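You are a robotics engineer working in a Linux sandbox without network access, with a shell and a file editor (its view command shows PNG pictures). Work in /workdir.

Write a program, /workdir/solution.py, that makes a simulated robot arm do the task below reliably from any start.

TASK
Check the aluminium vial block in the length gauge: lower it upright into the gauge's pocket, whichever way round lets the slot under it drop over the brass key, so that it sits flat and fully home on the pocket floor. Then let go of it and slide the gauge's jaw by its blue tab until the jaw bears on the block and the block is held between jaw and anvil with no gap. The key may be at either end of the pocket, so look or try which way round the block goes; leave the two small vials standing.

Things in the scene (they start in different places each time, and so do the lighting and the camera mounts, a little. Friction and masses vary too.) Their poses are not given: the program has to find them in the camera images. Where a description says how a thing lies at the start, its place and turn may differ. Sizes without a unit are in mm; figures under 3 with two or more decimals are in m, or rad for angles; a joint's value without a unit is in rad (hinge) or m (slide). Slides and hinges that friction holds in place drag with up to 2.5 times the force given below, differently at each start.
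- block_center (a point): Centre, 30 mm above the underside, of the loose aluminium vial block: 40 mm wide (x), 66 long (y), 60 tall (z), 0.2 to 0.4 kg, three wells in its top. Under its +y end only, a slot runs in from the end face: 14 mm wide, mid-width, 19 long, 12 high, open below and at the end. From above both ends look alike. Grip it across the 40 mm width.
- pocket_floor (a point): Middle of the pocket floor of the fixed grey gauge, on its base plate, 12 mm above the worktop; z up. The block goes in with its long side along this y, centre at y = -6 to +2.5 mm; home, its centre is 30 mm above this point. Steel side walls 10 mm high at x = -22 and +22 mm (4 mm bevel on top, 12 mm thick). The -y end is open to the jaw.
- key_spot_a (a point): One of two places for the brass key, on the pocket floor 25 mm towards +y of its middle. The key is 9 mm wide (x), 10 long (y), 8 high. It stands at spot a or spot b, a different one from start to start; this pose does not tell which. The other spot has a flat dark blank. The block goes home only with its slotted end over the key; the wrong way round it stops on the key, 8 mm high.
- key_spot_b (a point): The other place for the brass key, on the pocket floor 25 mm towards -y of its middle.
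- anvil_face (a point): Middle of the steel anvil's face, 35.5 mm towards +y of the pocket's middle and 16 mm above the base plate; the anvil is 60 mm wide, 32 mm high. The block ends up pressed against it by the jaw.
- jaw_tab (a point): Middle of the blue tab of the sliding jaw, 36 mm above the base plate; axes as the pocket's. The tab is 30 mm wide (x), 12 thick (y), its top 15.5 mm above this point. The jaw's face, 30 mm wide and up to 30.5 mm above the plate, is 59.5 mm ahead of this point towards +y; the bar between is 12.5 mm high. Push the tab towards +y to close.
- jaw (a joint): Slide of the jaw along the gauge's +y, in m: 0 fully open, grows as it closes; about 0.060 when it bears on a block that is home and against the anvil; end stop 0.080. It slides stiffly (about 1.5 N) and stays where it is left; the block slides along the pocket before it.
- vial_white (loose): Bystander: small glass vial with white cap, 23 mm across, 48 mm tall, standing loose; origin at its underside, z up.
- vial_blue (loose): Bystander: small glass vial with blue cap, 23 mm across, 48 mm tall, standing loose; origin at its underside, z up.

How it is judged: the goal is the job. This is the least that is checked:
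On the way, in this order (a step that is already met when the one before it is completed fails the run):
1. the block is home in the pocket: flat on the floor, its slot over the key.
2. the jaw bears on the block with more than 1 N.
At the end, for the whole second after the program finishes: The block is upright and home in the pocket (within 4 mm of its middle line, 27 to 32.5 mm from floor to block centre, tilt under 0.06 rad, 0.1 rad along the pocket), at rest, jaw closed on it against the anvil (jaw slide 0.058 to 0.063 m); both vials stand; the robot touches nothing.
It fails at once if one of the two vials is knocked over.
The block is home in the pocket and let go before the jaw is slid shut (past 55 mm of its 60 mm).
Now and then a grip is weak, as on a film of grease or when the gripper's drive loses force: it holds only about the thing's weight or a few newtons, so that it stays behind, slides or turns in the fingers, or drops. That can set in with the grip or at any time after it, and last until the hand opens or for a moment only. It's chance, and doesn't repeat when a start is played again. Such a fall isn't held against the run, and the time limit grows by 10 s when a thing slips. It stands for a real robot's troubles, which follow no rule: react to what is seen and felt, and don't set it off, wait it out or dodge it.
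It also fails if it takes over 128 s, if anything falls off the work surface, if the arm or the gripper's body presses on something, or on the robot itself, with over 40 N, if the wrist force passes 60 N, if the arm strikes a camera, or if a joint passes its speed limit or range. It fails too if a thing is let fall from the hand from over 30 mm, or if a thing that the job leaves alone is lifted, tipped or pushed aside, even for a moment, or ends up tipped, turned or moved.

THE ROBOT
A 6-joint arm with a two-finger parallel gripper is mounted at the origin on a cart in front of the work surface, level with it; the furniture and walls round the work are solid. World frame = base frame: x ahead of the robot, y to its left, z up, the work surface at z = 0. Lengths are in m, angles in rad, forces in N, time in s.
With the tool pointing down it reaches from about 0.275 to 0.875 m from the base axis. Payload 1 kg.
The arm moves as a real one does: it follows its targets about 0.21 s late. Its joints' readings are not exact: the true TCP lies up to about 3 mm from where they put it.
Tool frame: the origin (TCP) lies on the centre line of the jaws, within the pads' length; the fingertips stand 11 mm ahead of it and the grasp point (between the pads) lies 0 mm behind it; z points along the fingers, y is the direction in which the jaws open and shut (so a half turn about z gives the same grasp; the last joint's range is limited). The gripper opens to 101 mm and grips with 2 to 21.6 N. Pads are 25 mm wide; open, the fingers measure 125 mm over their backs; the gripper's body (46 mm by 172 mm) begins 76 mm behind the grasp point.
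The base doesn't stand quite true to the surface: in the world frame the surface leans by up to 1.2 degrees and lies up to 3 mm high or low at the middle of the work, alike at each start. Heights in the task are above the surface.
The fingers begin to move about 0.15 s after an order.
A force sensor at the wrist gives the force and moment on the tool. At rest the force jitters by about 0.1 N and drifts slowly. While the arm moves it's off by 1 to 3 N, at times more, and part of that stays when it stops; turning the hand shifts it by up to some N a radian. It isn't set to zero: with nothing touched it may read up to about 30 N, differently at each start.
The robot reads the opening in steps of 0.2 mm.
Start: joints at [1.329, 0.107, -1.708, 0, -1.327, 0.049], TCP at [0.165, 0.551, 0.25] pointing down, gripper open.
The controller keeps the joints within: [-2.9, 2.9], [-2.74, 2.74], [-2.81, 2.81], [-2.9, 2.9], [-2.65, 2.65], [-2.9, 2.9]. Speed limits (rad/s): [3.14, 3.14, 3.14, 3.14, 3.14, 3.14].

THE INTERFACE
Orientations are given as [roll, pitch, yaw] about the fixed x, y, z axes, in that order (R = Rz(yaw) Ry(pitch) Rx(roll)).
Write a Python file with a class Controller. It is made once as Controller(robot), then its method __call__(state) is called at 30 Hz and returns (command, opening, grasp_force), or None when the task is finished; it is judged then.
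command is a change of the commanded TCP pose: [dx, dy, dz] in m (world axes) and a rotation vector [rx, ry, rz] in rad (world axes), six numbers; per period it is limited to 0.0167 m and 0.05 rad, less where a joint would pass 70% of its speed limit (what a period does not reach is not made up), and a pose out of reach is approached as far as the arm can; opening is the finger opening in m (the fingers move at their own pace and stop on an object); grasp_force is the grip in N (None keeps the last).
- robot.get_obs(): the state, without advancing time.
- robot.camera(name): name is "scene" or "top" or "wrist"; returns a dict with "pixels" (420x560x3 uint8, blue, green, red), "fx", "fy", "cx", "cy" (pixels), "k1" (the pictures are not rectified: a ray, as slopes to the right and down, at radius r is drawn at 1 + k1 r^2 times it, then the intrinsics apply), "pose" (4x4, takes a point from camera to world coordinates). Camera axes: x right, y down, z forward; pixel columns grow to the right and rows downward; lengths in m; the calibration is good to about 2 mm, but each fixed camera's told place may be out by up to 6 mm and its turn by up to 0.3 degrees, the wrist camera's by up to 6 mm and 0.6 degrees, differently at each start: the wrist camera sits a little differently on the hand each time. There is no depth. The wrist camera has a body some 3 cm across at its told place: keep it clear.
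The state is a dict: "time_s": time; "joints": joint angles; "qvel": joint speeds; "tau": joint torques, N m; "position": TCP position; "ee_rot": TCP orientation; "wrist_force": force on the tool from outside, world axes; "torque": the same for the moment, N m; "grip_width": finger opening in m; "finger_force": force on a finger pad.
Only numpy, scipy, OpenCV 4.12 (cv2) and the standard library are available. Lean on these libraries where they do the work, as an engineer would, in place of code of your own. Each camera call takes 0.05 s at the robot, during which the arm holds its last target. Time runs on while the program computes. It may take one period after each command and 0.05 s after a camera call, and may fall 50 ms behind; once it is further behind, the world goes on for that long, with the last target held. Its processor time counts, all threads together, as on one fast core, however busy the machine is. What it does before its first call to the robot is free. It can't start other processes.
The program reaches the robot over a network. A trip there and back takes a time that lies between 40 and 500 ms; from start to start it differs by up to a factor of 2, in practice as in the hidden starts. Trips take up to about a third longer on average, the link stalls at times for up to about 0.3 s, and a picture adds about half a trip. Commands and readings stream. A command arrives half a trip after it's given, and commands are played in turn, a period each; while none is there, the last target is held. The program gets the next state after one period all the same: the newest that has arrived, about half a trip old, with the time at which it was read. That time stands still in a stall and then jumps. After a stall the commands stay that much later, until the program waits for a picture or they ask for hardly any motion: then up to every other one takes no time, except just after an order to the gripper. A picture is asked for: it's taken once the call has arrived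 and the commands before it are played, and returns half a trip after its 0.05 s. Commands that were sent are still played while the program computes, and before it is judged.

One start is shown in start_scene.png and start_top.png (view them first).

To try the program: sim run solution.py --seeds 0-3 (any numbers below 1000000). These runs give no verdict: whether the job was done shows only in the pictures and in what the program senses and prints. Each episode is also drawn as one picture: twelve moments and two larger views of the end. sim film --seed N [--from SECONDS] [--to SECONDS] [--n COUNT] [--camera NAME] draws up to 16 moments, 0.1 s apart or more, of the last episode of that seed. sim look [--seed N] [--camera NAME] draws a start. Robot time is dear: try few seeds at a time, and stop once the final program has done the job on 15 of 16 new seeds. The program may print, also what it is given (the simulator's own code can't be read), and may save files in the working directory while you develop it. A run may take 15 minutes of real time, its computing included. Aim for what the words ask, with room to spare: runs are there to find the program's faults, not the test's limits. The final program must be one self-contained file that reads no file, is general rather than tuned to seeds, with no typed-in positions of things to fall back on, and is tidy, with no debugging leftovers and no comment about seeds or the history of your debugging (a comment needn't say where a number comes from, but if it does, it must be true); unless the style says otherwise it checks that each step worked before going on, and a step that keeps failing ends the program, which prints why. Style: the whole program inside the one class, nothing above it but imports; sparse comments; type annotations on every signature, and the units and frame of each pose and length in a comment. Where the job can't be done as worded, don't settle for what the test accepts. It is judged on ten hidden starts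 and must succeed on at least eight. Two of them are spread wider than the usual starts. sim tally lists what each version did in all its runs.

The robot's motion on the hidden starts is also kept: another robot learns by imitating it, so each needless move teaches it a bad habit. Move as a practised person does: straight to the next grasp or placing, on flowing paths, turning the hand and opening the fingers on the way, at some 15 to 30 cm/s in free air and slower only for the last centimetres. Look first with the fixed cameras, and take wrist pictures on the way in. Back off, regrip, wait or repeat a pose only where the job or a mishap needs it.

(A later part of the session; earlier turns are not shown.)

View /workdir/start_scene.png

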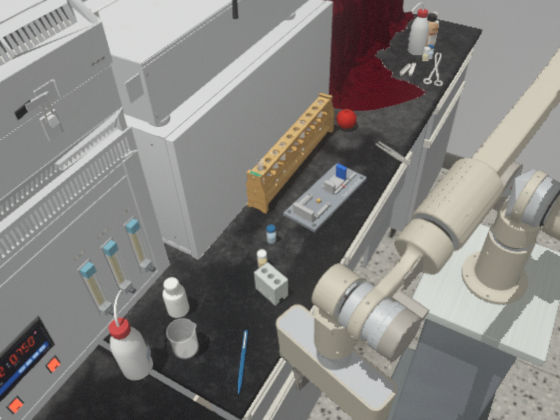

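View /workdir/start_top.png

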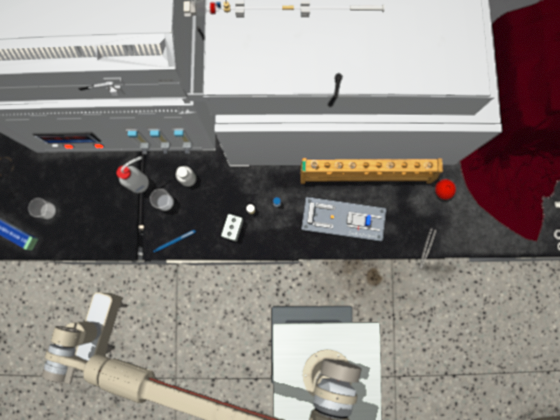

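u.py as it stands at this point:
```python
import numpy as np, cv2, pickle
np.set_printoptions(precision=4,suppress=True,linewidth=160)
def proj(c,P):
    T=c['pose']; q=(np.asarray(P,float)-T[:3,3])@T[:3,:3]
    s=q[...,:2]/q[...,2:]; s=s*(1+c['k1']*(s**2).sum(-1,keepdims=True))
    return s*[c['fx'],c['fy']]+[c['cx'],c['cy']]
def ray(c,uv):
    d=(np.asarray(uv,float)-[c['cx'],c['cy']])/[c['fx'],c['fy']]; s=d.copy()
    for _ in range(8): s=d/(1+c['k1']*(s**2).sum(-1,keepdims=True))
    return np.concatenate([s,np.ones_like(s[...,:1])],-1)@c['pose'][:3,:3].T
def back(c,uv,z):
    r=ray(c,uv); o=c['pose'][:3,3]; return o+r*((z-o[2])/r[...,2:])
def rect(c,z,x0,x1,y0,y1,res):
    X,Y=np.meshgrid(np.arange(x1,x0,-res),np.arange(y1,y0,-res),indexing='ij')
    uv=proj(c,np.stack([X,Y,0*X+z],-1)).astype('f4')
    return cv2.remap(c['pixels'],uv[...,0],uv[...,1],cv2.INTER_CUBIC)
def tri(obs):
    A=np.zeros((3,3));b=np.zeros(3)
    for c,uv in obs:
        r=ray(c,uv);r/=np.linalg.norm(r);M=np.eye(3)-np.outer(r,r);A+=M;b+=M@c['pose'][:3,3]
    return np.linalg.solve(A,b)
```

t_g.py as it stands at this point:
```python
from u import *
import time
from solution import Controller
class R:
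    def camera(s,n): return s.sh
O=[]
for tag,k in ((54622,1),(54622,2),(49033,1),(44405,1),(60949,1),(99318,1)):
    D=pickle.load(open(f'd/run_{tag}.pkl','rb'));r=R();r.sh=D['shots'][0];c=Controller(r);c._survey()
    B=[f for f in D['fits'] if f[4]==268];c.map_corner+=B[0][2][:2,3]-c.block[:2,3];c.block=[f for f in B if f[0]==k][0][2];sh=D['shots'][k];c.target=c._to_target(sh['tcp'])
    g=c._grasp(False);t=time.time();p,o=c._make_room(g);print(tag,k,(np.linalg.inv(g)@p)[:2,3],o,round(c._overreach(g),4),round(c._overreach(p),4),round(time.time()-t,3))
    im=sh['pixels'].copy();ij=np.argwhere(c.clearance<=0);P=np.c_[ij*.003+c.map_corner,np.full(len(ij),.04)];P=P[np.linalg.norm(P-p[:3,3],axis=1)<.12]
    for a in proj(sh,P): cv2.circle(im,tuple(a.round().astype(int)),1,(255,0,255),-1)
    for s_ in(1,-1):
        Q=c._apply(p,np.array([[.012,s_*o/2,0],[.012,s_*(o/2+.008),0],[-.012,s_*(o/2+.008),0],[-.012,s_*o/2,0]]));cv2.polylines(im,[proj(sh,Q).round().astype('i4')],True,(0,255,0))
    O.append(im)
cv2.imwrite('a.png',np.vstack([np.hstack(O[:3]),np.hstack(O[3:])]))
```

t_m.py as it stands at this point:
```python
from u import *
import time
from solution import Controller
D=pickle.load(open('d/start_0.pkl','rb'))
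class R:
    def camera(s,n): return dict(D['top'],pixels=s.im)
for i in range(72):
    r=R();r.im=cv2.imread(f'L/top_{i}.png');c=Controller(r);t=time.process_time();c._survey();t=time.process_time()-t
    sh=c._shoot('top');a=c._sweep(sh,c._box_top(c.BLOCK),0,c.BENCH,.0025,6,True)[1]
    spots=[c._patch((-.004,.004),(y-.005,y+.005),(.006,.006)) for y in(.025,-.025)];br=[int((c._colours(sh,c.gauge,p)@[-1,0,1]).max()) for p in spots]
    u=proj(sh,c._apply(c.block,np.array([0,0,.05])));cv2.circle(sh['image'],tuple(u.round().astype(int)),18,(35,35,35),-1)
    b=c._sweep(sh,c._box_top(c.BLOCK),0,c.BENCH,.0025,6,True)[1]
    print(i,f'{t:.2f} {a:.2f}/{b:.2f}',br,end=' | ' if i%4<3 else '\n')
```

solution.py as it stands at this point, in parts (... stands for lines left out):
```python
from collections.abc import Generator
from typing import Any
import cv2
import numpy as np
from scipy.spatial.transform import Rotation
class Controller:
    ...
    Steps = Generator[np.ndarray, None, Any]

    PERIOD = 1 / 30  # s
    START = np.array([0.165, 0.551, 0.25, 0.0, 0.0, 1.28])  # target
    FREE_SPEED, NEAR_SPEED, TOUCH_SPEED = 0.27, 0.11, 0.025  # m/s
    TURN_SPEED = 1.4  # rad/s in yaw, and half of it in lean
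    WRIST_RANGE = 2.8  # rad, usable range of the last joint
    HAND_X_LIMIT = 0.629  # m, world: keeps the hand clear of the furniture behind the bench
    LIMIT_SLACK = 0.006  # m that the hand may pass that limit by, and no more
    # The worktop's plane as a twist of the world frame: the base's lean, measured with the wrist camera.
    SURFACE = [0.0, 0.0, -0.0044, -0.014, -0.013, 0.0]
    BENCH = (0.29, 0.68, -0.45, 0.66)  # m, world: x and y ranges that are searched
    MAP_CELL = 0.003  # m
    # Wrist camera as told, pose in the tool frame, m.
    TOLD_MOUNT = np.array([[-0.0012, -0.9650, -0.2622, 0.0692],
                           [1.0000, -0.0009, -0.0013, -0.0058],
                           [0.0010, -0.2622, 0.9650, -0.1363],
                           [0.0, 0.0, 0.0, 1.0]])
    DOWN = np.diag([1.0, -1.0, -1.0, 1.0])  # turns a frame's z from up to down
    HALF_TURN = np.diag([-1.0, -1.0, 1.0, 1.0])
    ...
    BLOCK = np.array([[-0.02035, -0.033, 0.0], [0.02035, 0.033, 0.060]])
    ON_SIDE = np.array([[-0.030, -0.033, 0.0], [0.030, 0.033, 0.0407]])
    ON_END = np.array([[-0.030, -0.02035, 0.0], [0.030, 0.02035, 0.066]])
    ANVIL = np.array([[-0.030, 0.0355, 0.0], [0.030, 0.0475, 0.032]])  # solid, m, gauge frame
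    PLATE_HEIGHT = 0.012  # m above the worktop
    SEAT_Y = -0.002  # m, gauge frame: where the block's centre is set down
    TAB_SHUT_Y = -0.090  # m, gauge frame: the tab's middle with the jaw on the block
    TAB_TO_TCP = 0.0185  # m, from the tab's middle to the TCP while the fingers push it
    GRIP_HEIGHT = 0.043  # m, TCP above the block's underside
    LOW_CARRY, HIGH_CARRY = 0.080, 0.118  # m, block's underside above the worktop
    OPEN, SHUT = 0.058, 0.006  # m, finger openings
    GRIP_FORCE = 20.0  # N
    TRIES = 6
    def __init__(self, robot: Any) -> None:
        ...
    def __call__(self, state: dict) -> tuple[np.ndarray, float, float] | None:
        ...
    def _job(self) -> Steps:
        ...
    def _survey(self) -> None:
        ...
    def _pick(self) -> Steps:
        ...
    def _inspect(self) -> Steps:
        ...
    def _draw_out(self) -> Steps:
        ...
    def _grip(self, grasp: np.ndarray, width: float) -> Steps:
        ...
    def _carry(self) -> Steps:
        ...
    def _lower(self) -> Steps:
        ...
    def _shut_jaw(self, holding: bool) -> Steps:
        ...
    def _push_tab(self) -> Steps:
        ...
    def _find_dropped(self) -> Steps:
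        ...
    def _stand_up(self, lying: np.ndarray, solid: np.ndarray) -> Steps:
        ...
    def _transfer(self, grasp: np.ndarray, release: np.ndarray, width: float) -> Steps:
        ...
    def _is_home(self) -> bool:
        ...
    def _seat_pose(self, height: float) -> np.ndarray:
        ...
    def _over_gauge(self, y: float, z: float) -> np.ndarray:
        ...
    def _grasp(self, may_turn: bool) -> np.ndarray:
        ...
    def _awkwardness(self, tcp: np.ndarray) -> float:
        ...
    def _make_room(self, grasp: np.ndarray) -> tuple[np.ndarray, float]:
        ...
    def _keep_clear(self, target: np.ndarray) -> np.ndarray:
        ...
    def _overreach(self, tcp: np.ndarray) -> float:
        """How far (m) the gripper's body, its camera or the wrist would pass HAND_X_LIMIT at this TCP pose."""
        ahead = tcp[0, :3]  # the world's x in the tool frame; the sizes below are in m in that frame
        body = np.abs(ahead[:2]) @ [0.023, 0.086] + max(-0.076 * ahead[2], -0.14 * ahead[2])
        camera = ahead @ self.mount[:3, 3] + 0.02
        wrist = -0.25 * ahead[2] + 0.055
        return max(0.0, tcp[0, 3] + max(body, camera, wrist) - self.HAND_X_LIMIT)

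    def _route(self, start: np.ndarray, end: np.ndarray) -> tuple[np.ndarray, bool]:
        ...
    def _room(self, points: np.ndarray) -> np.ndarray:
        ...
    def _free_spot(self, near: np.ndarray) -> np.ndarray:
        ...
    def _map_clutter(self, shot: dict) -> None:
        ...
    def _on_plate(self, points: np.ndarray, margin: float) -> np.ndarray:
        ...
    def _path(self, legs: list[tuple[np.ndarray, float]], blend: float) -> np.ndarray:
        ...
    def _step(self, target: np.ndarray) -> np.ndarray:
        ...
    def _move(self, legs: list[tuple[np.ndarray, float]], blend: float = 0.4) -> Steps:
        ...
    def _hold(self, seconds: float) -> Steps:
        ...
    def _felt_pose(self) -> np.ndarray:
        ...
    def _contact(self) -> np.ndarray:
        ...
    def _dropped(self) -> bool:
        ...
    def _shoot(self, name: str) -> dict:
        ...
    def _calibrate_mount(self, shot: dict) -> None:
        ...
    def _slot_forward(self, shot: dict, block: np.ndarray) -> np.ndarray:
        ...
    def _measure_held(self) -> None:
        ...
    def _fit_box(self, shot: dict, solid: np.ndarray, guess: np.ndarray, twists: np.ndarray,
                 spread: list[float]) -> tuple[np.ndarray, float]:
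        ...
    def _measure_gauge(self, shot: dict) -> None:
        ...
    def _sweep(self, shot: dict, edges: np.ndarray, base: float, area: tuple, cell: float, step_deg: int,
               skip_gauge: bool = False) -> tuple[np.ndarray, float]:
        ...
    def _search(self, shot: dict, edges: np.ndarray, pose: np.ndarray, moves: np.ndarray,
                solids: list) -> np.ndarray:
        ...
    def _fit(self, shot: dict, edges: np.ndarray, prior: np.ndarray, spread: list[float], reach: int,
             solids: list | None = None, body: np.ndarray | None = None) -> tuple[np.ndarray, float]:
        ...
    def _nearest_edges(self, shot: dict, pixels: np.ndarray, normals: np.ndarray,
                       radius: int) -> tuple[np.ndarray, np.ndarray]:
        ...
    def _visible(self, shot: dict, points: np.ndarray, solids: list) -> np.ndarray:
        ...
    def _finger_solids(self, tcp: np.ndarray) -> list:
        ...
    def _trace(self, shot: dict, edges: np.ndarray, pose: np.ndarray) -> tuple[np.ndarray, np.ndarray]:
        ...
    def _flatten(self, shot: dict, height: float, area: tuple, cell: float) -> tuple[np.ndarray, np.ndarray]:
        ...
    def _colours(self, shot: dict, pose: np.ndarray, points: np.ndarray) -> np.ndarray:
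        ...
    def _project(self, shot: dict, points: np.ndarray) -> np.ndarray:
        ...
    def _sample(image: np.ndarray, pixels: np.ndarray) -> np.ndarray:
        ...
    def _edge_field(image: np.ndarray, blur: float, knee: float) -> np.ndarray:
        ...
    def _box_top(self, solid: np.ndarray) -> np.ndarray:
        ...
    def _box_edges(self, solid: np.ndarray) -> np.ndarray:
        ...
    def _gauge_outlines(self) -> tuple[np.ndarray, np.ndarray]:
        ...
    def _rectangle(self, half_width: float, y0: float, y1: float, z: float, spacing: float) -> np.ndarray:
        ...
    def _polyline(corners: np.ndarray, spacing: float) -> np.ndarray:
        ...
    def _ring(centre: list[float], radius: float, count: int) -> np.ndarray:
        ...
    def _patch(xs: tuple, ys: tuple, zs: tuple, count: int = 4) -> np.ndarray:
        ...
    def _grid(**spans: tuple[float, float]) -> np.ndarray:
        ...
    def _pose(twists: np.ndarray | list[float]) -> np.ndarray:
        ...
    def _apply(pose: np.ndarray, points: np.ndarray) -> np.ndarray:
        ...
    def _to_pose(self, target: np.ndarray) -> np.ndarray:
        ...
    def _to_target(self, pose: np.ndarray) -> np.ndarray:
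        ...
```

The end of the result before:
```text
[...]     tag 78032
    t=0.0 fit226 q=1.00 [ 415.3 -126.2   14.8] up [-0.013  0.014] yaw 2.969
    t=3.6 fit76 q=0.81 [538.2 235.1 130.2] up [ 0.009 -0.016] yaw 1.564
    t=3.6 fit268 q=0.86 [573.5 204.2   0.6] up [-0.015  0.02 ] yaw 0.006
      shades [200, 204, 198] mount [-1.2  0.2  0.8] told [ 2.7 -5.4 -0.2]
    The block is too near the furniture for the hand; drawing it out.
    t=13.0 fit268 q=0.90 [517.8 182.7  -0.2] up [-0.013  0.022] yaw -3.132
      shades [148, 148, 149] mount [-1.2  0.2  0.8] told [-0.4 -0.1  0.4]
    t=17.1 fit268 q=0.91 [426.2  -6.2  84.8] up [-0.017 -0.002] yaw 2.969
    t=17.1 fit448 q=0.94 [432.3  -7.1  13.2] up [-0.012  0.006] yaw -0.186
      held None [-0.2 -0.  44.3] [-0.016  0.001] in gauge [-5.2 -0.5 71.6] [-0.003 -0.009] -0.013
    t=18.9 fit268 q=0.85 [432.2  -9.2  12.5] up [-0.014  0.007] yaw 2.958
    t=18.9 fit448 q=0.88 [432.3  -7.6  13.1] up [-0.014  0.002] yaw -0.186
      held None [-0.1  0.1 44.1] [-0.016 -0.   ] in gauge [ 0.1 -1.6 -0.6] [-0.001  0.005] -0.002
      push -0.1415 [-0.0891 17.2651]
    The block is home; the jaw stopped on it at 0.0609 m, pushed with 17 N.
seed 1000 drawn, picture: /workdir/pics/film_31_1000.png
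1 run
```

```bash
cd /workdir; python3 - <<'E'
from u import *
D=pickle.load(open('d/run_78032.pkl','rb'))
for st,tg,w,dt in D['log'][::10]:
    if 3.3<st['time_s']<14.5: print(round(st['time_s'],1),st['position'],st['ee_rot'].round(2),st['wrist_force'].round(1),round(st['grip_width'],4),st['joints'][5].round(2))
E
sed -i 's/wrist = -0.25 \* ahead/wrist = -0.3 * ahead/' solution.py; sim film --seed 1000 --from 3.5 --to 14 --n 16
```

View /workdir/pics/film_31_1000.png

```text
3.8 [0.5427 0.2318 0.1294] [3.13 0.01 1.57] [ -9.1  -1.2 -24.3] 0.058 -1.1
4.2 [0.5433 0.232  0.1286] [3.13 0.01 1.56] [-10.4  -0.6 -24.3] 0.0679 -1.09
4.5 [0.5481 0.2261 0.1269] [ 3.07 -0.01  1.3 ] [ -7.   -1.3 -23. ] 0.084 -0.81
4.8 [0.55   0.219  0.1221] [ 3.01 -0.09  0.87] [ -7.5  -4.5 -24.7] 0.084 -0.35
5.2 [0.5517 0.2123 0.1172] [ 3.02 -0.2   0.46] [ -8.2  -4.1 -24.5] 0.084 0.12
5.5 [0.5529 0.2065 0.1128] [ 3.09 -0.3   0.1 ] [ -9.7  -6.6 -24.2] 0.084 0.52
5.8 [0.5525 0.2056 0.1111] [ 3.12 -0.32  0.01] [-10.7  -5.7 -24.5] 0.084 0.62
6.2 [0.5513 0.2061 0.1099] [ 3.12 -0.32  0.01] [-10.4  -6.5 -24.5] 0.084 0.63
6.5 [0.5547 0.2063 0.0969] [ 3.12 -0.32  0.01] [ -9.3  -6.4 -23.5] 0.084 0.63
6.8 [0.5675 0.2049 0.0571] [ 3.12 -0.31  0.01] [-10.1  -5.9 -24.4] 0.084 0.65
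7.2 [0.5724 0.2049 0.0442] [ 3.12 -0.32  0.01] [-11.3  -6.5 -24.2] 0.0791 0.65
7.5 [0.5718 0.2045 0.0441] [ 3.12 -0.31  0.01] [ -9.6  -6.8 -26.4] 0.066 0.65
7.8 [0.5734 0.2049 0.0802] [ 3.12 -0.32  0.01] [ -9.8  -5.9 -26.9] 0.066 0.62
8.2 [0.5589 0.1994 0.1121] [ 3.12 -0.32  0.01] [-10.7  -5.7 -27. ] 0.066 0.61
8.5 [0.5225 0.1856 0.1074] [ 3.12 -0.32  0.01] [ -9.3  -6.1 -25.9] 0.066 0.62
8.8 [0.5175 0.1836 0.0846] [ 3.12 -0.32  0.01] [-11.3  -5.9 -27.2] 0.066 0.64
9.2 [0.517  0.1836 0.0571] [ 3.12 -0.32  0.01] [ -9.6  -5.8 -27.8] 0.066 0.66
9.5 [0.5167 0.1836 0.0438] [ 3.12 -0.32  0.01] [-10.4  -6.6 -27.4] 0.066 0.68
9.8 [0.5185 0.1843 0.0446] [ 3.12 -0.32  0.01] [-10.5  -6.7 -24.2] 0.0709 0.68
10.2 [0.5175 0.1837 0.0437] [ 3.12 -0.32  0.01] [-10.1  -6.3 -24.5] 0.084 0.68
10.5 [0.5101 0.1832 0.0628] [ 3.12 -0.31  0.01] [-10.5  -6.2 -24.7] 0.084 0.67
10.8 [0.4994 0.183  0.0896] [ 3.12 -0.31  0.01] [-10.8  -6.  -25.6] 0.084 0.65
11.2 [0.4956 0.1846 0.124 ] [ 3.12 -0.32  0.01] [ -9.8  -6.9 -24.2] 0.084 0.64
11.5 [0.4955 0.186  0.1292] [ 3.1 -0.3  0.1] [ -9.5  -6.9 -24.3] 0.0595 0.54
11.8 [0.4994 0.1904 0.129 ] [ 3.03 -0.22  0.4 ] [ -8.2  -5.2 -23.3] 0.058 0.19
12.2 [0.5051 0.1965 0.1285] [ 3.01 -0.09  0.83] [ -7.9  -5.8 -23.5] 0.058 -0.29
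13.1 [0.515  0.2072 0.128 ] [3.13 0.02 1.57] [ -6.3  -1.  -24.7] 0.058 -1.11
13.4 [0.5152 0.207  0.1286] [3.13 0.02 1.58] [ -6.6  -1.  -24.8] 0.058 -1.12
13.7 [0.5174 0.2032 0.1213] [3.12 0.02 1.58] [ -5.5  -0.6 -24.3] 0.058 -1.13
14.1 [0.5165 0.1857 0.0737] [3.13 0.02 1.58] [ -6.4  -1.2 -22.9] 0.058 -1.15
14.4 [0.5169 0.1836 0.0454] [3.13 0.02 1.58] [ -6.3  -0.6 -25.2] 0.058 -1.15
picture: /workdir/pics/part_3_1000.png
```

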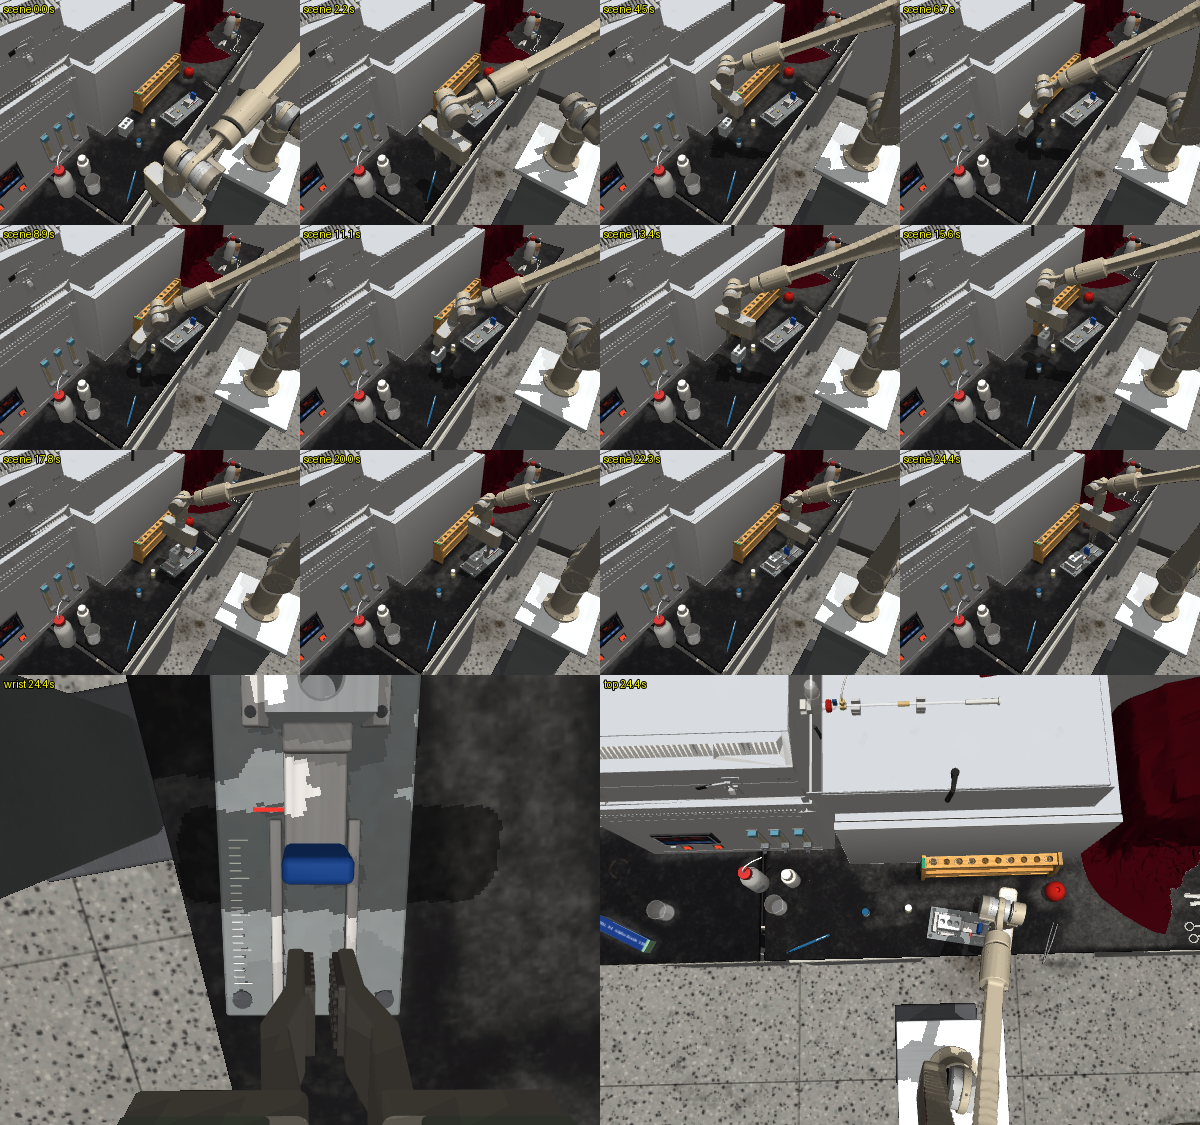

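```bash
cd /workdir; sed -i 's/for tag,k in ((54622,1).*/for tag,k in ((78032,1),(78032,2),(49033,1),(44405,1),(60949,1),(99318,1)):/' t_g.py; python3 t_g.py | head -2
for s in $(seq 72 191); do f=$(sim look --seed $s --camera top | awk '{print $2}'); mv $f L/top_$s.png; done
cat > t_s.py <<'E'
from u import *
from solution import Controller
D=pickle.load(open('d/start_0.pkl','rb'))
class R:
    def camera(s,n): return dict(D['top'],pixels=s.im)
S=[];O=[]
for i in range(192):
    r=R();r.im=cv2.imread(f'L/top_{i}.png');c=Controller(r)
    try:c._survey()
    except RuntimeError as e: print(i,e);continue
    g=c._grasp(True);p,o=c._make_room(g);sh=(np.linalg.inv(g)@p)[:2,3];b=o/2+.008
    room=c._room(c._apply(p,c._patch((-.012,.012),(-b,b),(0,0),9))).min()
    S.append([*c.block[:2,3],*c.gauge[:2,3],np.arctan2(c.gauge[1,0],c.gauge[0,0]),c.tab_y+.15])
    if room<.01 or abs(sh).max()>0 or c.block[1,3]>.43 or c.gauge[0,3]>.5:
        print(i,c.block[:2,3],c.gauge[:2,3],sh,round(room,4),round(c._overreach(p),4));im=cv2.resize(r.im[135:285,100:480],None,fx=1.2,fy=1.2);cv2.putText(im,str(i),(5,20),0,.6,(0,255,255),2);O.append(im)
print(np.min(S,0),np.max(S,0))
while len(O)%4:O.append(0*O[0])
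cv2.imwrite('a.png',np.vstack([np.hstack(O[i:i+4]) for i in range(0,len(O),4)]))
E
python3 t_s.py
```

View /workdir/a.png

```text
78032 1 [ 0.    -0.022] 0.094 0.0288 0.0068 0.023
78032 2 [-0. -0.] 0.058 0.0 0.0 0.001
0 [0.45   0.2875] [ 0.45   -0.1021] [-0.  0.] 0.0706 0.0
2 [0.5025 0.3375] [0.4531 0.0333] [0. 0.] 0.0525 0.0
4 [0.46 0.28] [0.4416 0.0969] [0. 0.] 0.0603 0.0
5 [0.3575 0.315 ] [ 0.4071 -0.0636] [0.012 0.004] 0.0041 0.0
6 [0.4525 0.2925] [0.4544 0.0551] [0. 0.] 0.0262 0.0
7 [0.3875 0.1725] [ 0.4392 -0.0155] [ 0. -0.] 0.0329 0.0
8 [0.37  0.215] [0.416  0.1026] [0. 0.] 0.0265 0.0
9 [0.5425 0.2325] [ 0.459  -0.0467] [-0.    -0.002] 0.0587 0.0
10 [0.4075 0.24  ] [ 0.4879 -0.0615] [0. 0.] 0.0431 0.0
11 [0.385  0.1375] [ 0.3822 -0.0243] [0. 0.] 0.0423 0.0
12 [0.47 0.33] [0.4376 0.093 ] [-0.  0.] 0.0627 0.0
13 [0.505 0.31 ] [ 0.4281 -0.0994] [-0.  0.] 0.0411 0.0
14 [0.405 0.315] [ 0.3992 -0.0502] [0. 0.] 0.0274 0.0
15 [0.4175 0.17  ] [ 0.4339 -0.0451] [0. 0.] 0.0739 0.0
16 [0.5075 0.3825] [ 0.4695 -0.0339] [-0. -0.] 0.0419 0.0
17 [0.53   0.3425] [ 0.4086 -0.0808] [0. 0.] 0.0483 0.0
18 [0.45   0.3975] [ 0.4741 -0.0851] [-0. -0.] 0.0344 0.0
19 [0.4525 0.3375] [0.438  0.0375] [-0.  0.] 0.025 0.0
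20 [0.3775 0.1675] [ 0.4461 -0.0625] [-0.  0.] 0.0412 0.0
21 [0.42   0.2925] [ 0.412  -0.0396] [0. 0.] 0.0611 0.0
23 [0.555  0.2875] [0.4361 0.0687] [ 0.   -0.01] 0.0206 0.0
24 [0.44   0.2475] [0.4833 0.0325] [-0.  0.] 0.0575 0.0
25 [0.5175 0.27  ] [0.4448 0.0354] [-0.  0.] 0.0779 0.0
26 [0.41  0.135] [ 0.4536 -0.0896] [0. 0.] 0.0639 0.0
27 [0.4575 0.3525] [ 0.4869 -0.0686] [0. 0.] 0.0179 0.0
28 [0.435 0.485] [0.4612 0.0163] [ 0. -0.] 0.012 0.0
29 [0.4725 0.335 ] [0.4229 0.0829] [0. 0.] 0.0565 0.0
30 [0.3975 0.2175] [0.4535 0.0077] [0. 0.] 0.033 0.0
31 [0.48  0.305] [ 0.4442 -0.0301] [0. 0.] 0.0517 0.0
32 [0.49   0.1575] [0.4419 0.0081] [ 0. -0.] 0.0627 0.0
33 [0.415  0.2475] [ 0.3799 -0.0971] [0. 0.] 0.0509 0.0
34 [0.45   0.3075] [0.4104 0.1298] [-0. -0.] 0.0215 0.0
35 [0.4875 0.175 ] [ 0.4093 -0.047 ] [-0.  0.] 0.0633 0.0
36 [0.5325 0.1675] [0.4129 0.0554] [ 0. -0.] 0.0342 0.0
37 [0.375  0.1775] [ 0.4387 -0.119 ] [-0.  0.] 0.05 0.0
38 [0.455  0.3475] [0.4075 0.0534] [ 0. -0.] 0.0504 0.0
39 [0.445 0.335] [ 0.4386 -0.0716] [-0.  0.] 0.0267 0.0
40 [0.4025 0.155 ] [ 0.4567 -0.07  ] [0. 0.] 0.0685 0.0
41 [0.49  0.395] [0.4173 0.0924] [-0.  0.] 0.019 0.0
43 [0.44   0.1475] [0.4602 0.0067] [-0.  0.] 0.0161 0.0
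44 [0.5375 0.27  ] [0.4172 0.0499] [ 0. -0.] 0.0094 0.0
46 [0.515  0.3125] [ 0.4727 -0.0327] [ 0. -0.] 0.0503 0.0
47 [0.4525 0.3675] [ 0.444  -0.1127] [-0.  0.] 0.0208 0.0
48 [0.4975 0.32  ] [ 0.4362 -0.0619] [-0.  0.] 0.0271 0.0
49 [0.4725 0.2025] [0.4226 0.0088] [-0.  0.] 0.0518 0.0
50 [0.4475 0.1075] [ 0.4414 -0.0413] [0. 0.] 0.0959 0.0
51 [0.44 0.29] [0.4266 0.0625] [-0. -0.] 0.0557 0.0
52 [0.4125 0.3475] [ 0.4709 -0.0333] [-0.  0.] 0.0353 0.0
53 [0.51   0.1025] [ 0.4291 -0.0183] [-0.  0.] 0.0346 0.0
54 [0.445  0.2225] [0.4652 0.0473] [0. 0.] 0.0493 0.0
55 [0.39  0.315] [0.4243 0.0527] [0. 0.] 0.0314 0.0
56 [0.4075 0.4275] [ 0.4682 -0.0355] [-0.  0.] 0.0174 0.0
57 [0.46  0.185] [ 0.4691 -0.1244] [0. 0.] 0.0495 0.0
58 [0.3875 0.245 ] [0.4226 0.0815] [0. 0.] 0.0259 0.0
59 [0.4575 0.295 ] [ 0.3832 -0.0304] [0. 0.] 0.0616 0.0
60 [0.4    0.3125] [0.4175 0.0108] [0. 0.] 0.014 0.0
61 [0.4075 0.2375] [0.4353 0.0904] [0. 0.] 0.0467 0.0
62 [0.5075 0.2675] [ 0.4496 -0.0723] [-0.  0.] 0.0524 0.0
63 [0.445 0.27 ] [0.4031 0.1413] [-0. -0.] 0.0258 0.0
64 [0.405  0.3575] [0.4311 0.0259] [ 0. -0.] 0.0355 0.0
65 [0.465 0.165] [ 0.4536 -0.0768] [0. 0.] 0.0553 0.0
66 [0.49   0.2275] [ 0.4438 -0.0264] [0. 0.] 0.0417 0.0
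69 [0.46   0.2175] [ 0.4329 -0.0686] [ 0. -0.] 0.0432 0.0
71 [0.505  0.3175] [ 0.4931 -0.0331] [0. 0.] 0.0345 0.0
72 [0.43  0.375] [ 0.4496 -0.0728] [0. 0.] 0.0237 0.0
74 [0.4975 0.41  ] [ 0.4537 -0.0593] [0. 0.] 0.0119 0.0
75 [0.545 0.425] [ 0.385  -0.0515] [-0.004  0.   ] 0.025 0.0
76 [0.45  0.355] [0.4831 0.0301] [0. 0.] 0.0198 0.0
77 [0.5175 0.2425] [ 0.4654 -0.015 ] [0. 0.] 0.0608 0.0
78 [0.445 0.395] [0.4225 0.0993] [0. 0.] 0.0387 0.0
79 [0.4625 0.4425] [0.4043 0.0195] [0. 0.] 0.0117 0.0
80 [0.4025 0.29  ] [ 0.394  -0.0162] [-0.  0.] 0.0639 0.0
81 [0.4525 0.3525] [ 0.4636 -0.0831] [-0.  0.] 0.0555 0.0
82 [0.48   0.1175] [ 0.4151 -0.0286] [0. 0.] 0.0552 0.0
83 [0.5025 0.3025] [ 0.4868 -0.0507] [0. 0.] 0.0668 0.0
84 [0.505 0.225] [0.436 0.054] [0. 0.] 0.0349 0.0
86 [0.4925 0.4225] [ 0.4527 -0.028 ] [-0.  0.] 0.0309 0.0
87 [0.4225 0.375 ] [0.4565 0.0191] [-0.  0.] 0.0306 0.0
88 [0.525  0.2675] [0.3849 0.0671] [-0.  0.] 0.0174 0.0
89 [0.475 0.245] [ 0.4388 -0.0667] [0. 0.] 0.0354 0.0
90 [0.5525 0.28  ] [0.4374 0.1282] [0. 0.] 0.0222 0.0
91 [0.47   0.3025] [0.4483 0.1602] [-0.  0.] 0.0425 0.0
92 [0.4775 0.1525] [ 0.4893 -0.0998] [0. 0.] 0.0667 0.0
93 [0.51 0.32] [ 0.4293 -0.1023] [-0.  0.] 0.0483 0.0
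94 [0.5025 0.33  ] [ 0.4342 -0.0183] [ 0. -0.] 0.0433 0.0
95 [0.4925 0.3   ] [ 0.4686 -0.0163] [-0. -0.] 0.0664 0.0
96 [0.425 0.405] [ 0.4813 -0.054 ] [0. 0.] 0.0339 0.0
97 [0.4475 0.29  ] [0.4101 0.0896] [ 0. -0.] 0.072 0.0
98 [0.415  0.1625] [ 0.4646 -0.0867] [0. 0.] 0.0799 0.0
99 [0.3975 0.3225] [0.4454 0.0701] [-0. -0.] 0.0402 0.0
100 [0.4525 0.3075] [0.4487 0.0035] [-0.  0.] 0.0402 0.0
101 [0.5125 0.385 ] [ 0.399 -0.016] [0. 0.] 0.0168 0.0
102 [0.3975 0.3725] [ 0.4572 -0.0803] [-0.  0.] 0.0233 0.0
103 [0.405 0.25 ] [ 0.4228 -0.0753] [-0.  0.] 0.0277 0.0
104 [0.54   0.1925] [0.4337 0.0155] [-0.  0.] 0.0425 0.0
105 [0.455 0.235] [ 0.4735 -0.0382] [ 0. -0.] 0.059 0.0
106 [0.5   0.355] [ 0.4402 -0.016 ] [0. 0.] 0.0246 0.0
107 [0.39 0.2 ] [ 0.4076 -0.0439] [-0.  0.] 0.0398 0.0
108 [0.4525 0.39  ] [ 0.4645 -0.0332] [-0.  0.] 0.0365 0.0
109 [0.405 0.275] [ 0.4095 -0.0835] [0. 0.] 0.0614 0.0
110 [0.37   0.1675] [ 0.4682 -0.0959] [0. 0.] 0.0325 0.0
111 [0.4825 0.1675] [ 0.467  -0.1101] [-0.  0.] 0.0654 0.0
112 [0.4625 0.28  ] [0.3903 0.0026] [ 0. -0.] 0.0206 0.0
113 [0.5025 0.2725] [ 0.4756 -0.042 ] [ 0. -0.] 0.0683 0.0
114 [0.47  0.205] [0.443  0.0127] [0. 0.] 0.0676 0.0
115 [0.4075 0.1725] [0.3914 0.033 ] [ 0. -0.] 0.0929 0.0
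116 [0.475  0.3325] [0.4392 0.0374] [-0. -0.] 0.0457 0.0
117 [0.47   0.2975] [ 0.4264 -0.0425] [0. 0.] 0.0321 0.0
118 [0.41  0.355] [ 0.4152 -0.0706] [0. 0.] 0.0514 0.0
119 [0.475  0.3225] [ 0.4585 -0.0577] [-0. -0.] 0.0357 0.0
120 [0.465 0.245] [ 0.4827 -0.0664] [-0.  0.] 0.0433 0.0
121 [0.5325 0.28  ] [0.4272 0.053 ] [-0. -0.] 0.0356 0.0
122 [0.3875 0.2975] [ 0.4586 -0.0673] [ 0. -0.] 0.0367 0.0
123 [0.525  0.3525] [ 0.4504 -0.0741] [-0.  0.] 0.0508 0.0
124 [0.4675 0.265 ] [ 0.3844 -0.0024] [ 0. -0.] 0.0328 0.0
125 [0.5525 0.2725] [ 0.447  -0.0805] [-0.  0.] 0.0603 0.0
126 [0.4875 0.365 ] [ 0.4654 -0.057 ] [ 0. -0.] 0.0467 0.0
127 [0.5125 0.3725] [ 0.4638 -0.0533] [0. 0.] 0.0205 0.0
128 [0.565 0.155] [ 0.5048 -0.0369] [ 0.008 -0.022] 0.0315 0.0001
129 [0.41   0.2675] [ 0.4212 -0.1179] [0. 0.] 0.0712 0.0
131 [0.4575 0.305 ] [ 0.4804 -0.0445] [ 0. -0.] 0.0355 0.0
132 [0.48 0.27] [0.4622 0.075 ] [0. 0.] 0.0564 0.0
133 [0.4125 0.18  ] [ 0.4063 -0.0469] [ 0. -0.] 0.0668 0.0
135 [0.39   0.2325] [ 0.4379 -0.0437] [0. 0.] 0.0129 0.0
136 [0.4875 0.295 ] [0.4276 0.0129] [-0. -0.] 0.0285 0.0
137 [0.43 0.34] [0.474  0.0317] [0. 0.] 0.0629 0.0
138 [0.43   0.2575] [ 0.418  -0.0739] [0. 0.] 0.0594 0.0
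139 [0.405  0.1625] [ 0.3962 -0.0916] [0. 0.] 0.0844 0.0
140 [0.53   0.3375] [0.451  0.0293] [0. 0.] 0.053 0.0
141 [0.455  0.3725] [0.445  0.1765] [0. 0.] 0.0232 0.0
142 [0.4    0.2425] [ 0.4049 -0.0208] [0. 0.] 0.0545 0.0
143 [0.5125 0.255 ] [0.4223 0.0151] [ 0. -0.] 0.0504 0.0
144 [0.5075 0.23  ] [ 0.4257 -0.0719] [0. 0.] 0.0586 0.0
145 [0.55 0.3 ] [ 0.4951 -0.1009] [-0.   -0.01] 0.0724 0.0
146 [0.5    0.2825] [ 0.426  -0.0849] [-0.  0.] 0.032 0.0
148 [0.5275 0.1325] [0.4087 0.0228] [-0.  0.] 0.0666 0.0
150 [0.54  0.145] [ 0.4355 -0.0562] [0. 0.] 0.0412 0.0
151 [0.5325 0.17  ] [ 0.4337 -0.0929] [-0.  0.] 0.05 0.0
152 [0.4925 0.31  ] [ 0.4558 -0.0163] [ 0. -0.] 0.0268 0.0
154 [0.4225 0.2175] [ 0.4251 -0.0018] [0. 0.] 0.0436 0.0
155 [0.375 0.2  ] [ 0.4682 -0.088 ] [-0.  0.] 0.0158 0.0
156 [0.3825 0.22  ] [ 0.391  -0.0799] [0. 0.] 0.0515 0.0
157 [0.4475 0.3675] [ 0.4346 -0.0389] [ 0. -0.] 0.0149 0.0
159 [0.455  0.2525] [ 0.4532 -0.1149] [ 0. -0.] 0.0564 0.0
160 [0.465 0.31 ] [ 0.3989 -0.0815] [-0.  0.] 0.0375 0.0
161 [0.4475 0.17  ] [ 0.4624 -0.0473] [-0.  0.] 0.0679 0.0
162 [0.4525 0.285 ] [ 0.4475 -0.1146] [0. 0.] 0.0276 0.0
163 [0.3975 0.255 ] [ 0.4074 -0.087 ] [-0. -0.] 0.062 0.0
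166 [0.3825 0.4   ] [0.4559 0.0089] [-0.008  0.   ] 0.0087 0.0
168 [0.5375 0.2575] [ 0.4659 -0.0552] [-0.  0.] 0.0784 0.0
169 [0.5425 0.215 ] [ 0.4704 -0.0651] [-0.  0.] 0.0437 0.0
172 [0.385 0.28 ] [ 0.4769 -0.0533] [-0.  0.] 0.0105 0.0
173 [0.365 0.275] [ 0.4    -0.0759] [ 0. -0.] 0.0335 0.0
174 [0.385 0.23 ] [0.4088 0.0884] [-0.  0.] 0.047 0.0
176 [0.43  0.475] [ 0.4111 -0.041 ] [-0.  0.] 0.0178 0.0
177 [0.3775 0.4625] [0.4406 0.0781] [ 0. -0.] 0.0159 0.0
178 [0.395 0.21 ] [ 0.4586 -0.084 ] [0. 0.] 0.049 0.0
179 [0.4775 0.36  ] [ 0.491 -0.071] [-0. -0.] 0.0304 0.0
180 [0.4   0.225] [ 0.4336 -0.0656] [-0.  0.] 0.0351 0.0
181 [0.5025 0.2425] [0.397  0.0249] [ 0. -0.] 0.0693 0.0
182 [0.445  0.2375] [ 0.4616 -0.0297] [ 0. -0.] 0.0443 0.0
183 [0.55 0.37] [ 0.4757 -0.0516] [0. 0.] 0.0225 0.0
184 [0.47 0.23] [ 0.4049 -0.0271] [0. 0.] 0.0246 0.0
185 [0.46   0.3125] [0.4119 0.0909] [ 0. -0.] 0.0345 0.0
186 [0.455  0.3325] [ 0.4771 -0.0254] [-0. -0.] 0.0667 0.0
187 [0.4225 0.24  ] [0.4116 0.037 ] [0. 0.] 0.0267 0.0
188 [0.435 0.285] [0.4137 0.069 ] [0. 0.] 0.0601 0.0
189 [0.5225 0.31  ] [ 0.4496 -0.0144] [-0.  0.] 0.0329 0.0
190 [0.5175 0.29  ] [ 0.4314 -0.0278] [-0.  0.] 0.0233 0.0
191 [0.49  0.305] [0.4448 0.0682] [0. 0.] 0.0372 0.0
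[ 0.3575  0.1025  0.3799 -0.1272 -0.3181  0.001 ] [0.565  0.485  0.5048 0.1765 0.2838 0.0255]
```

```text
read_image /workdir/a.png failed: ret.returncode=1, ret.stderr=b'convert: the picture is 1824x7740 pixels; each side may be at most 4096\n'
```

```bash
cd /workdir; python3 - <<'E'
from u import *
from solution import Controller
from scipy.spatial.transform import Rotation as Ro
c=Controller(None)
for t in (44405,49033,54622,78032,99318):
    D=pickle.load(open(f'd/run_{t}.pkl','rb'));print(t);L=[]
    for st,tg,w,dt in D['log']:
        c.state=st;p=c._felt_pose();p[0,3]+=.1;x=c._overreach(p)+c.HAND_X_LIMIT-.1
        if x>.62 and st['time_s']<7.5: L.append((round(x,4),round(float(st['position'][2]),3),round(float(st['wrist_force'][0]),1)))
    print([tuple(map(float,l)) for l in L[::5]])
E
```

```text
44405
[(0.6322, 0.129, -25.7), (0.6322, 0.128, -26.5), (0.6322, 0.128, -27.0), (0.6323, 0.127, -29.8), (0.6324, 0.115, -30.0), (0.6324, 0.094, -30.6), (0.6325, 0.072, -30.0), (0.6327, 0.057, -29.6), (0.6328, 0.045, -28.8), (0.6329, 0.043, -29.7), (0.6329, 0.042, -30.3), (0.6329, 0.042, -29.8), (0.6313, 0.046, -25.5), (0.632, 0.066, -26.9), (0.6322, 0.102, -25.9), (0.6249, 0.122, -24.7)]
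49033
[(0.6249, 0.128, -9.4), (0.6254, 0.129, -10.0), (0.6257, 0.129, -9.6), (0.6269, 0.128, -9.5), (0.6262, 0.116, -9.0), (0.6248, 0.096, -9.5), (0.6245, 0.075, -9.5), (0.6247, 0.056, -9.3), (0.6249, 0.047, -9.2), (0.626, 0.045, -8.8), (0.6262, 0.045, -8.5), (0.6257, 0.045, -9.6), (0.6253, 0.045, -8.0), (0.621, 0.061, -9.4), (0.6237, 0.096, -9.1)]
54622
[(0.6255, 0.129, 14.3), (0.6257, 0.128, 14.3), (0.6258, 0.128, 14.5), (0.6259, 0.128, 14.4), (0.6264, 0.128, 13.9), (0.6282, 0.117, 14.4), (0.6284, 0.099, 14.7), (0.6289, 0.072, 14.2), (0.6292, 0.058, 13.7), (0.6294, 0.047, 14.6), (0.6304, 0.046, 16.0), (0.6305, 0.046, 15.1), (0.6302, 0.046, 14.7), (0.6301, 0.046, 14.9), (0.6255, 0.048, 14.3), (0.6262, 0.074, 13.6), (0.6284, 0.115, 14.4), (0.6238, 0.146, 14.5)]
78032
[(0.6278, 0.129, -7.5), (0.6278, 0.129, -9.1), (0.6278, 0.129, -10.3), (0.6285, 0.129, -10.4), (0.6305, 0.128, -8.9), (0.6316, 0.127, -7.0), (0.6274, 0.125, -8.0)]
99318
[(0.6211, 0.13, 33.2), (0.6213, 0.13, 32.9), (0.6214, 0.13, 32.9), (0.6218, 0.13, 33.2), (0.6211, 0.121, 32.0)]
```

```bash
cd /workdir; sed -i 's/HAND_X_LIMIT = 0.629/HAND_X_LIMIT = 0.625/; s/LIMIT_SLACK = 0.006/LIMIT_SLACK = 0.001/' solution.py; for s in 128 44 5 177; do sim run solution.py --seeds $s; done
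```

```text
seed 128: ran (34.22 s, 0.44 s of it while the program computed)
  peaks (forces smoothed over 0.04 s; joint_speed as a share of its limit): {'wrist_N': 18.44, 'joint_speed': 0.43}
  printed:
    The block is too near the furniture for the hand; drawing it out.
    The block slipped out of the hand.
    The block slipped out of the hand.
    The block is home; the jaw stopped on it at 0.0598 m, pushed with 17 N.
seed 128 drawn, picture: /workdir/pics/film_32_128.png
1 run
seed 44: ran (25.34 s, 0.43 s of it while the program computed)
  peaks (forces smoothed over 0.04 s; joint_speed as a share of its limit): {'wrist_N': 22.91, 'joint_speed': 0.4}
  printed:
    The block is too near the furniture for the hand; drawing it out.
    The block is home; the jaw stopped on it at 0.0597 m, pushed with 21 N.
seed 44 drawn, picture: /workdir/pics/film_33_44.png
1 run
seed 5: ran (15.65 s, 0.39 s of it while the program computed)
  peaks (forces smoothed over 0.04 s; joint_speed as a share of its limit): {'wrist_N': 19.12, 'joint_speed': 0.19}
  printed:
    The block is home; the jaw stopped on it at 0.0611 m, pushed with 19 N.
seed 5 drawn, picture: /workdir/pics/film_34_5.png
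1 run
seed 177: ran (15.9 s, 0.38 s of it while the program computed)
  peaks (forces smoothed over 0.04 s; joint_speed as a share of its limit): {'wrist_N': 18.46, 'joint_speed': 0.42}
  printed:
    The block is home; the jaw stopped on it at 0.0595 m, pushed with 18 N.
seed 177 drawn, picture: /workdir/pics/film_35_177.png
1 run
```

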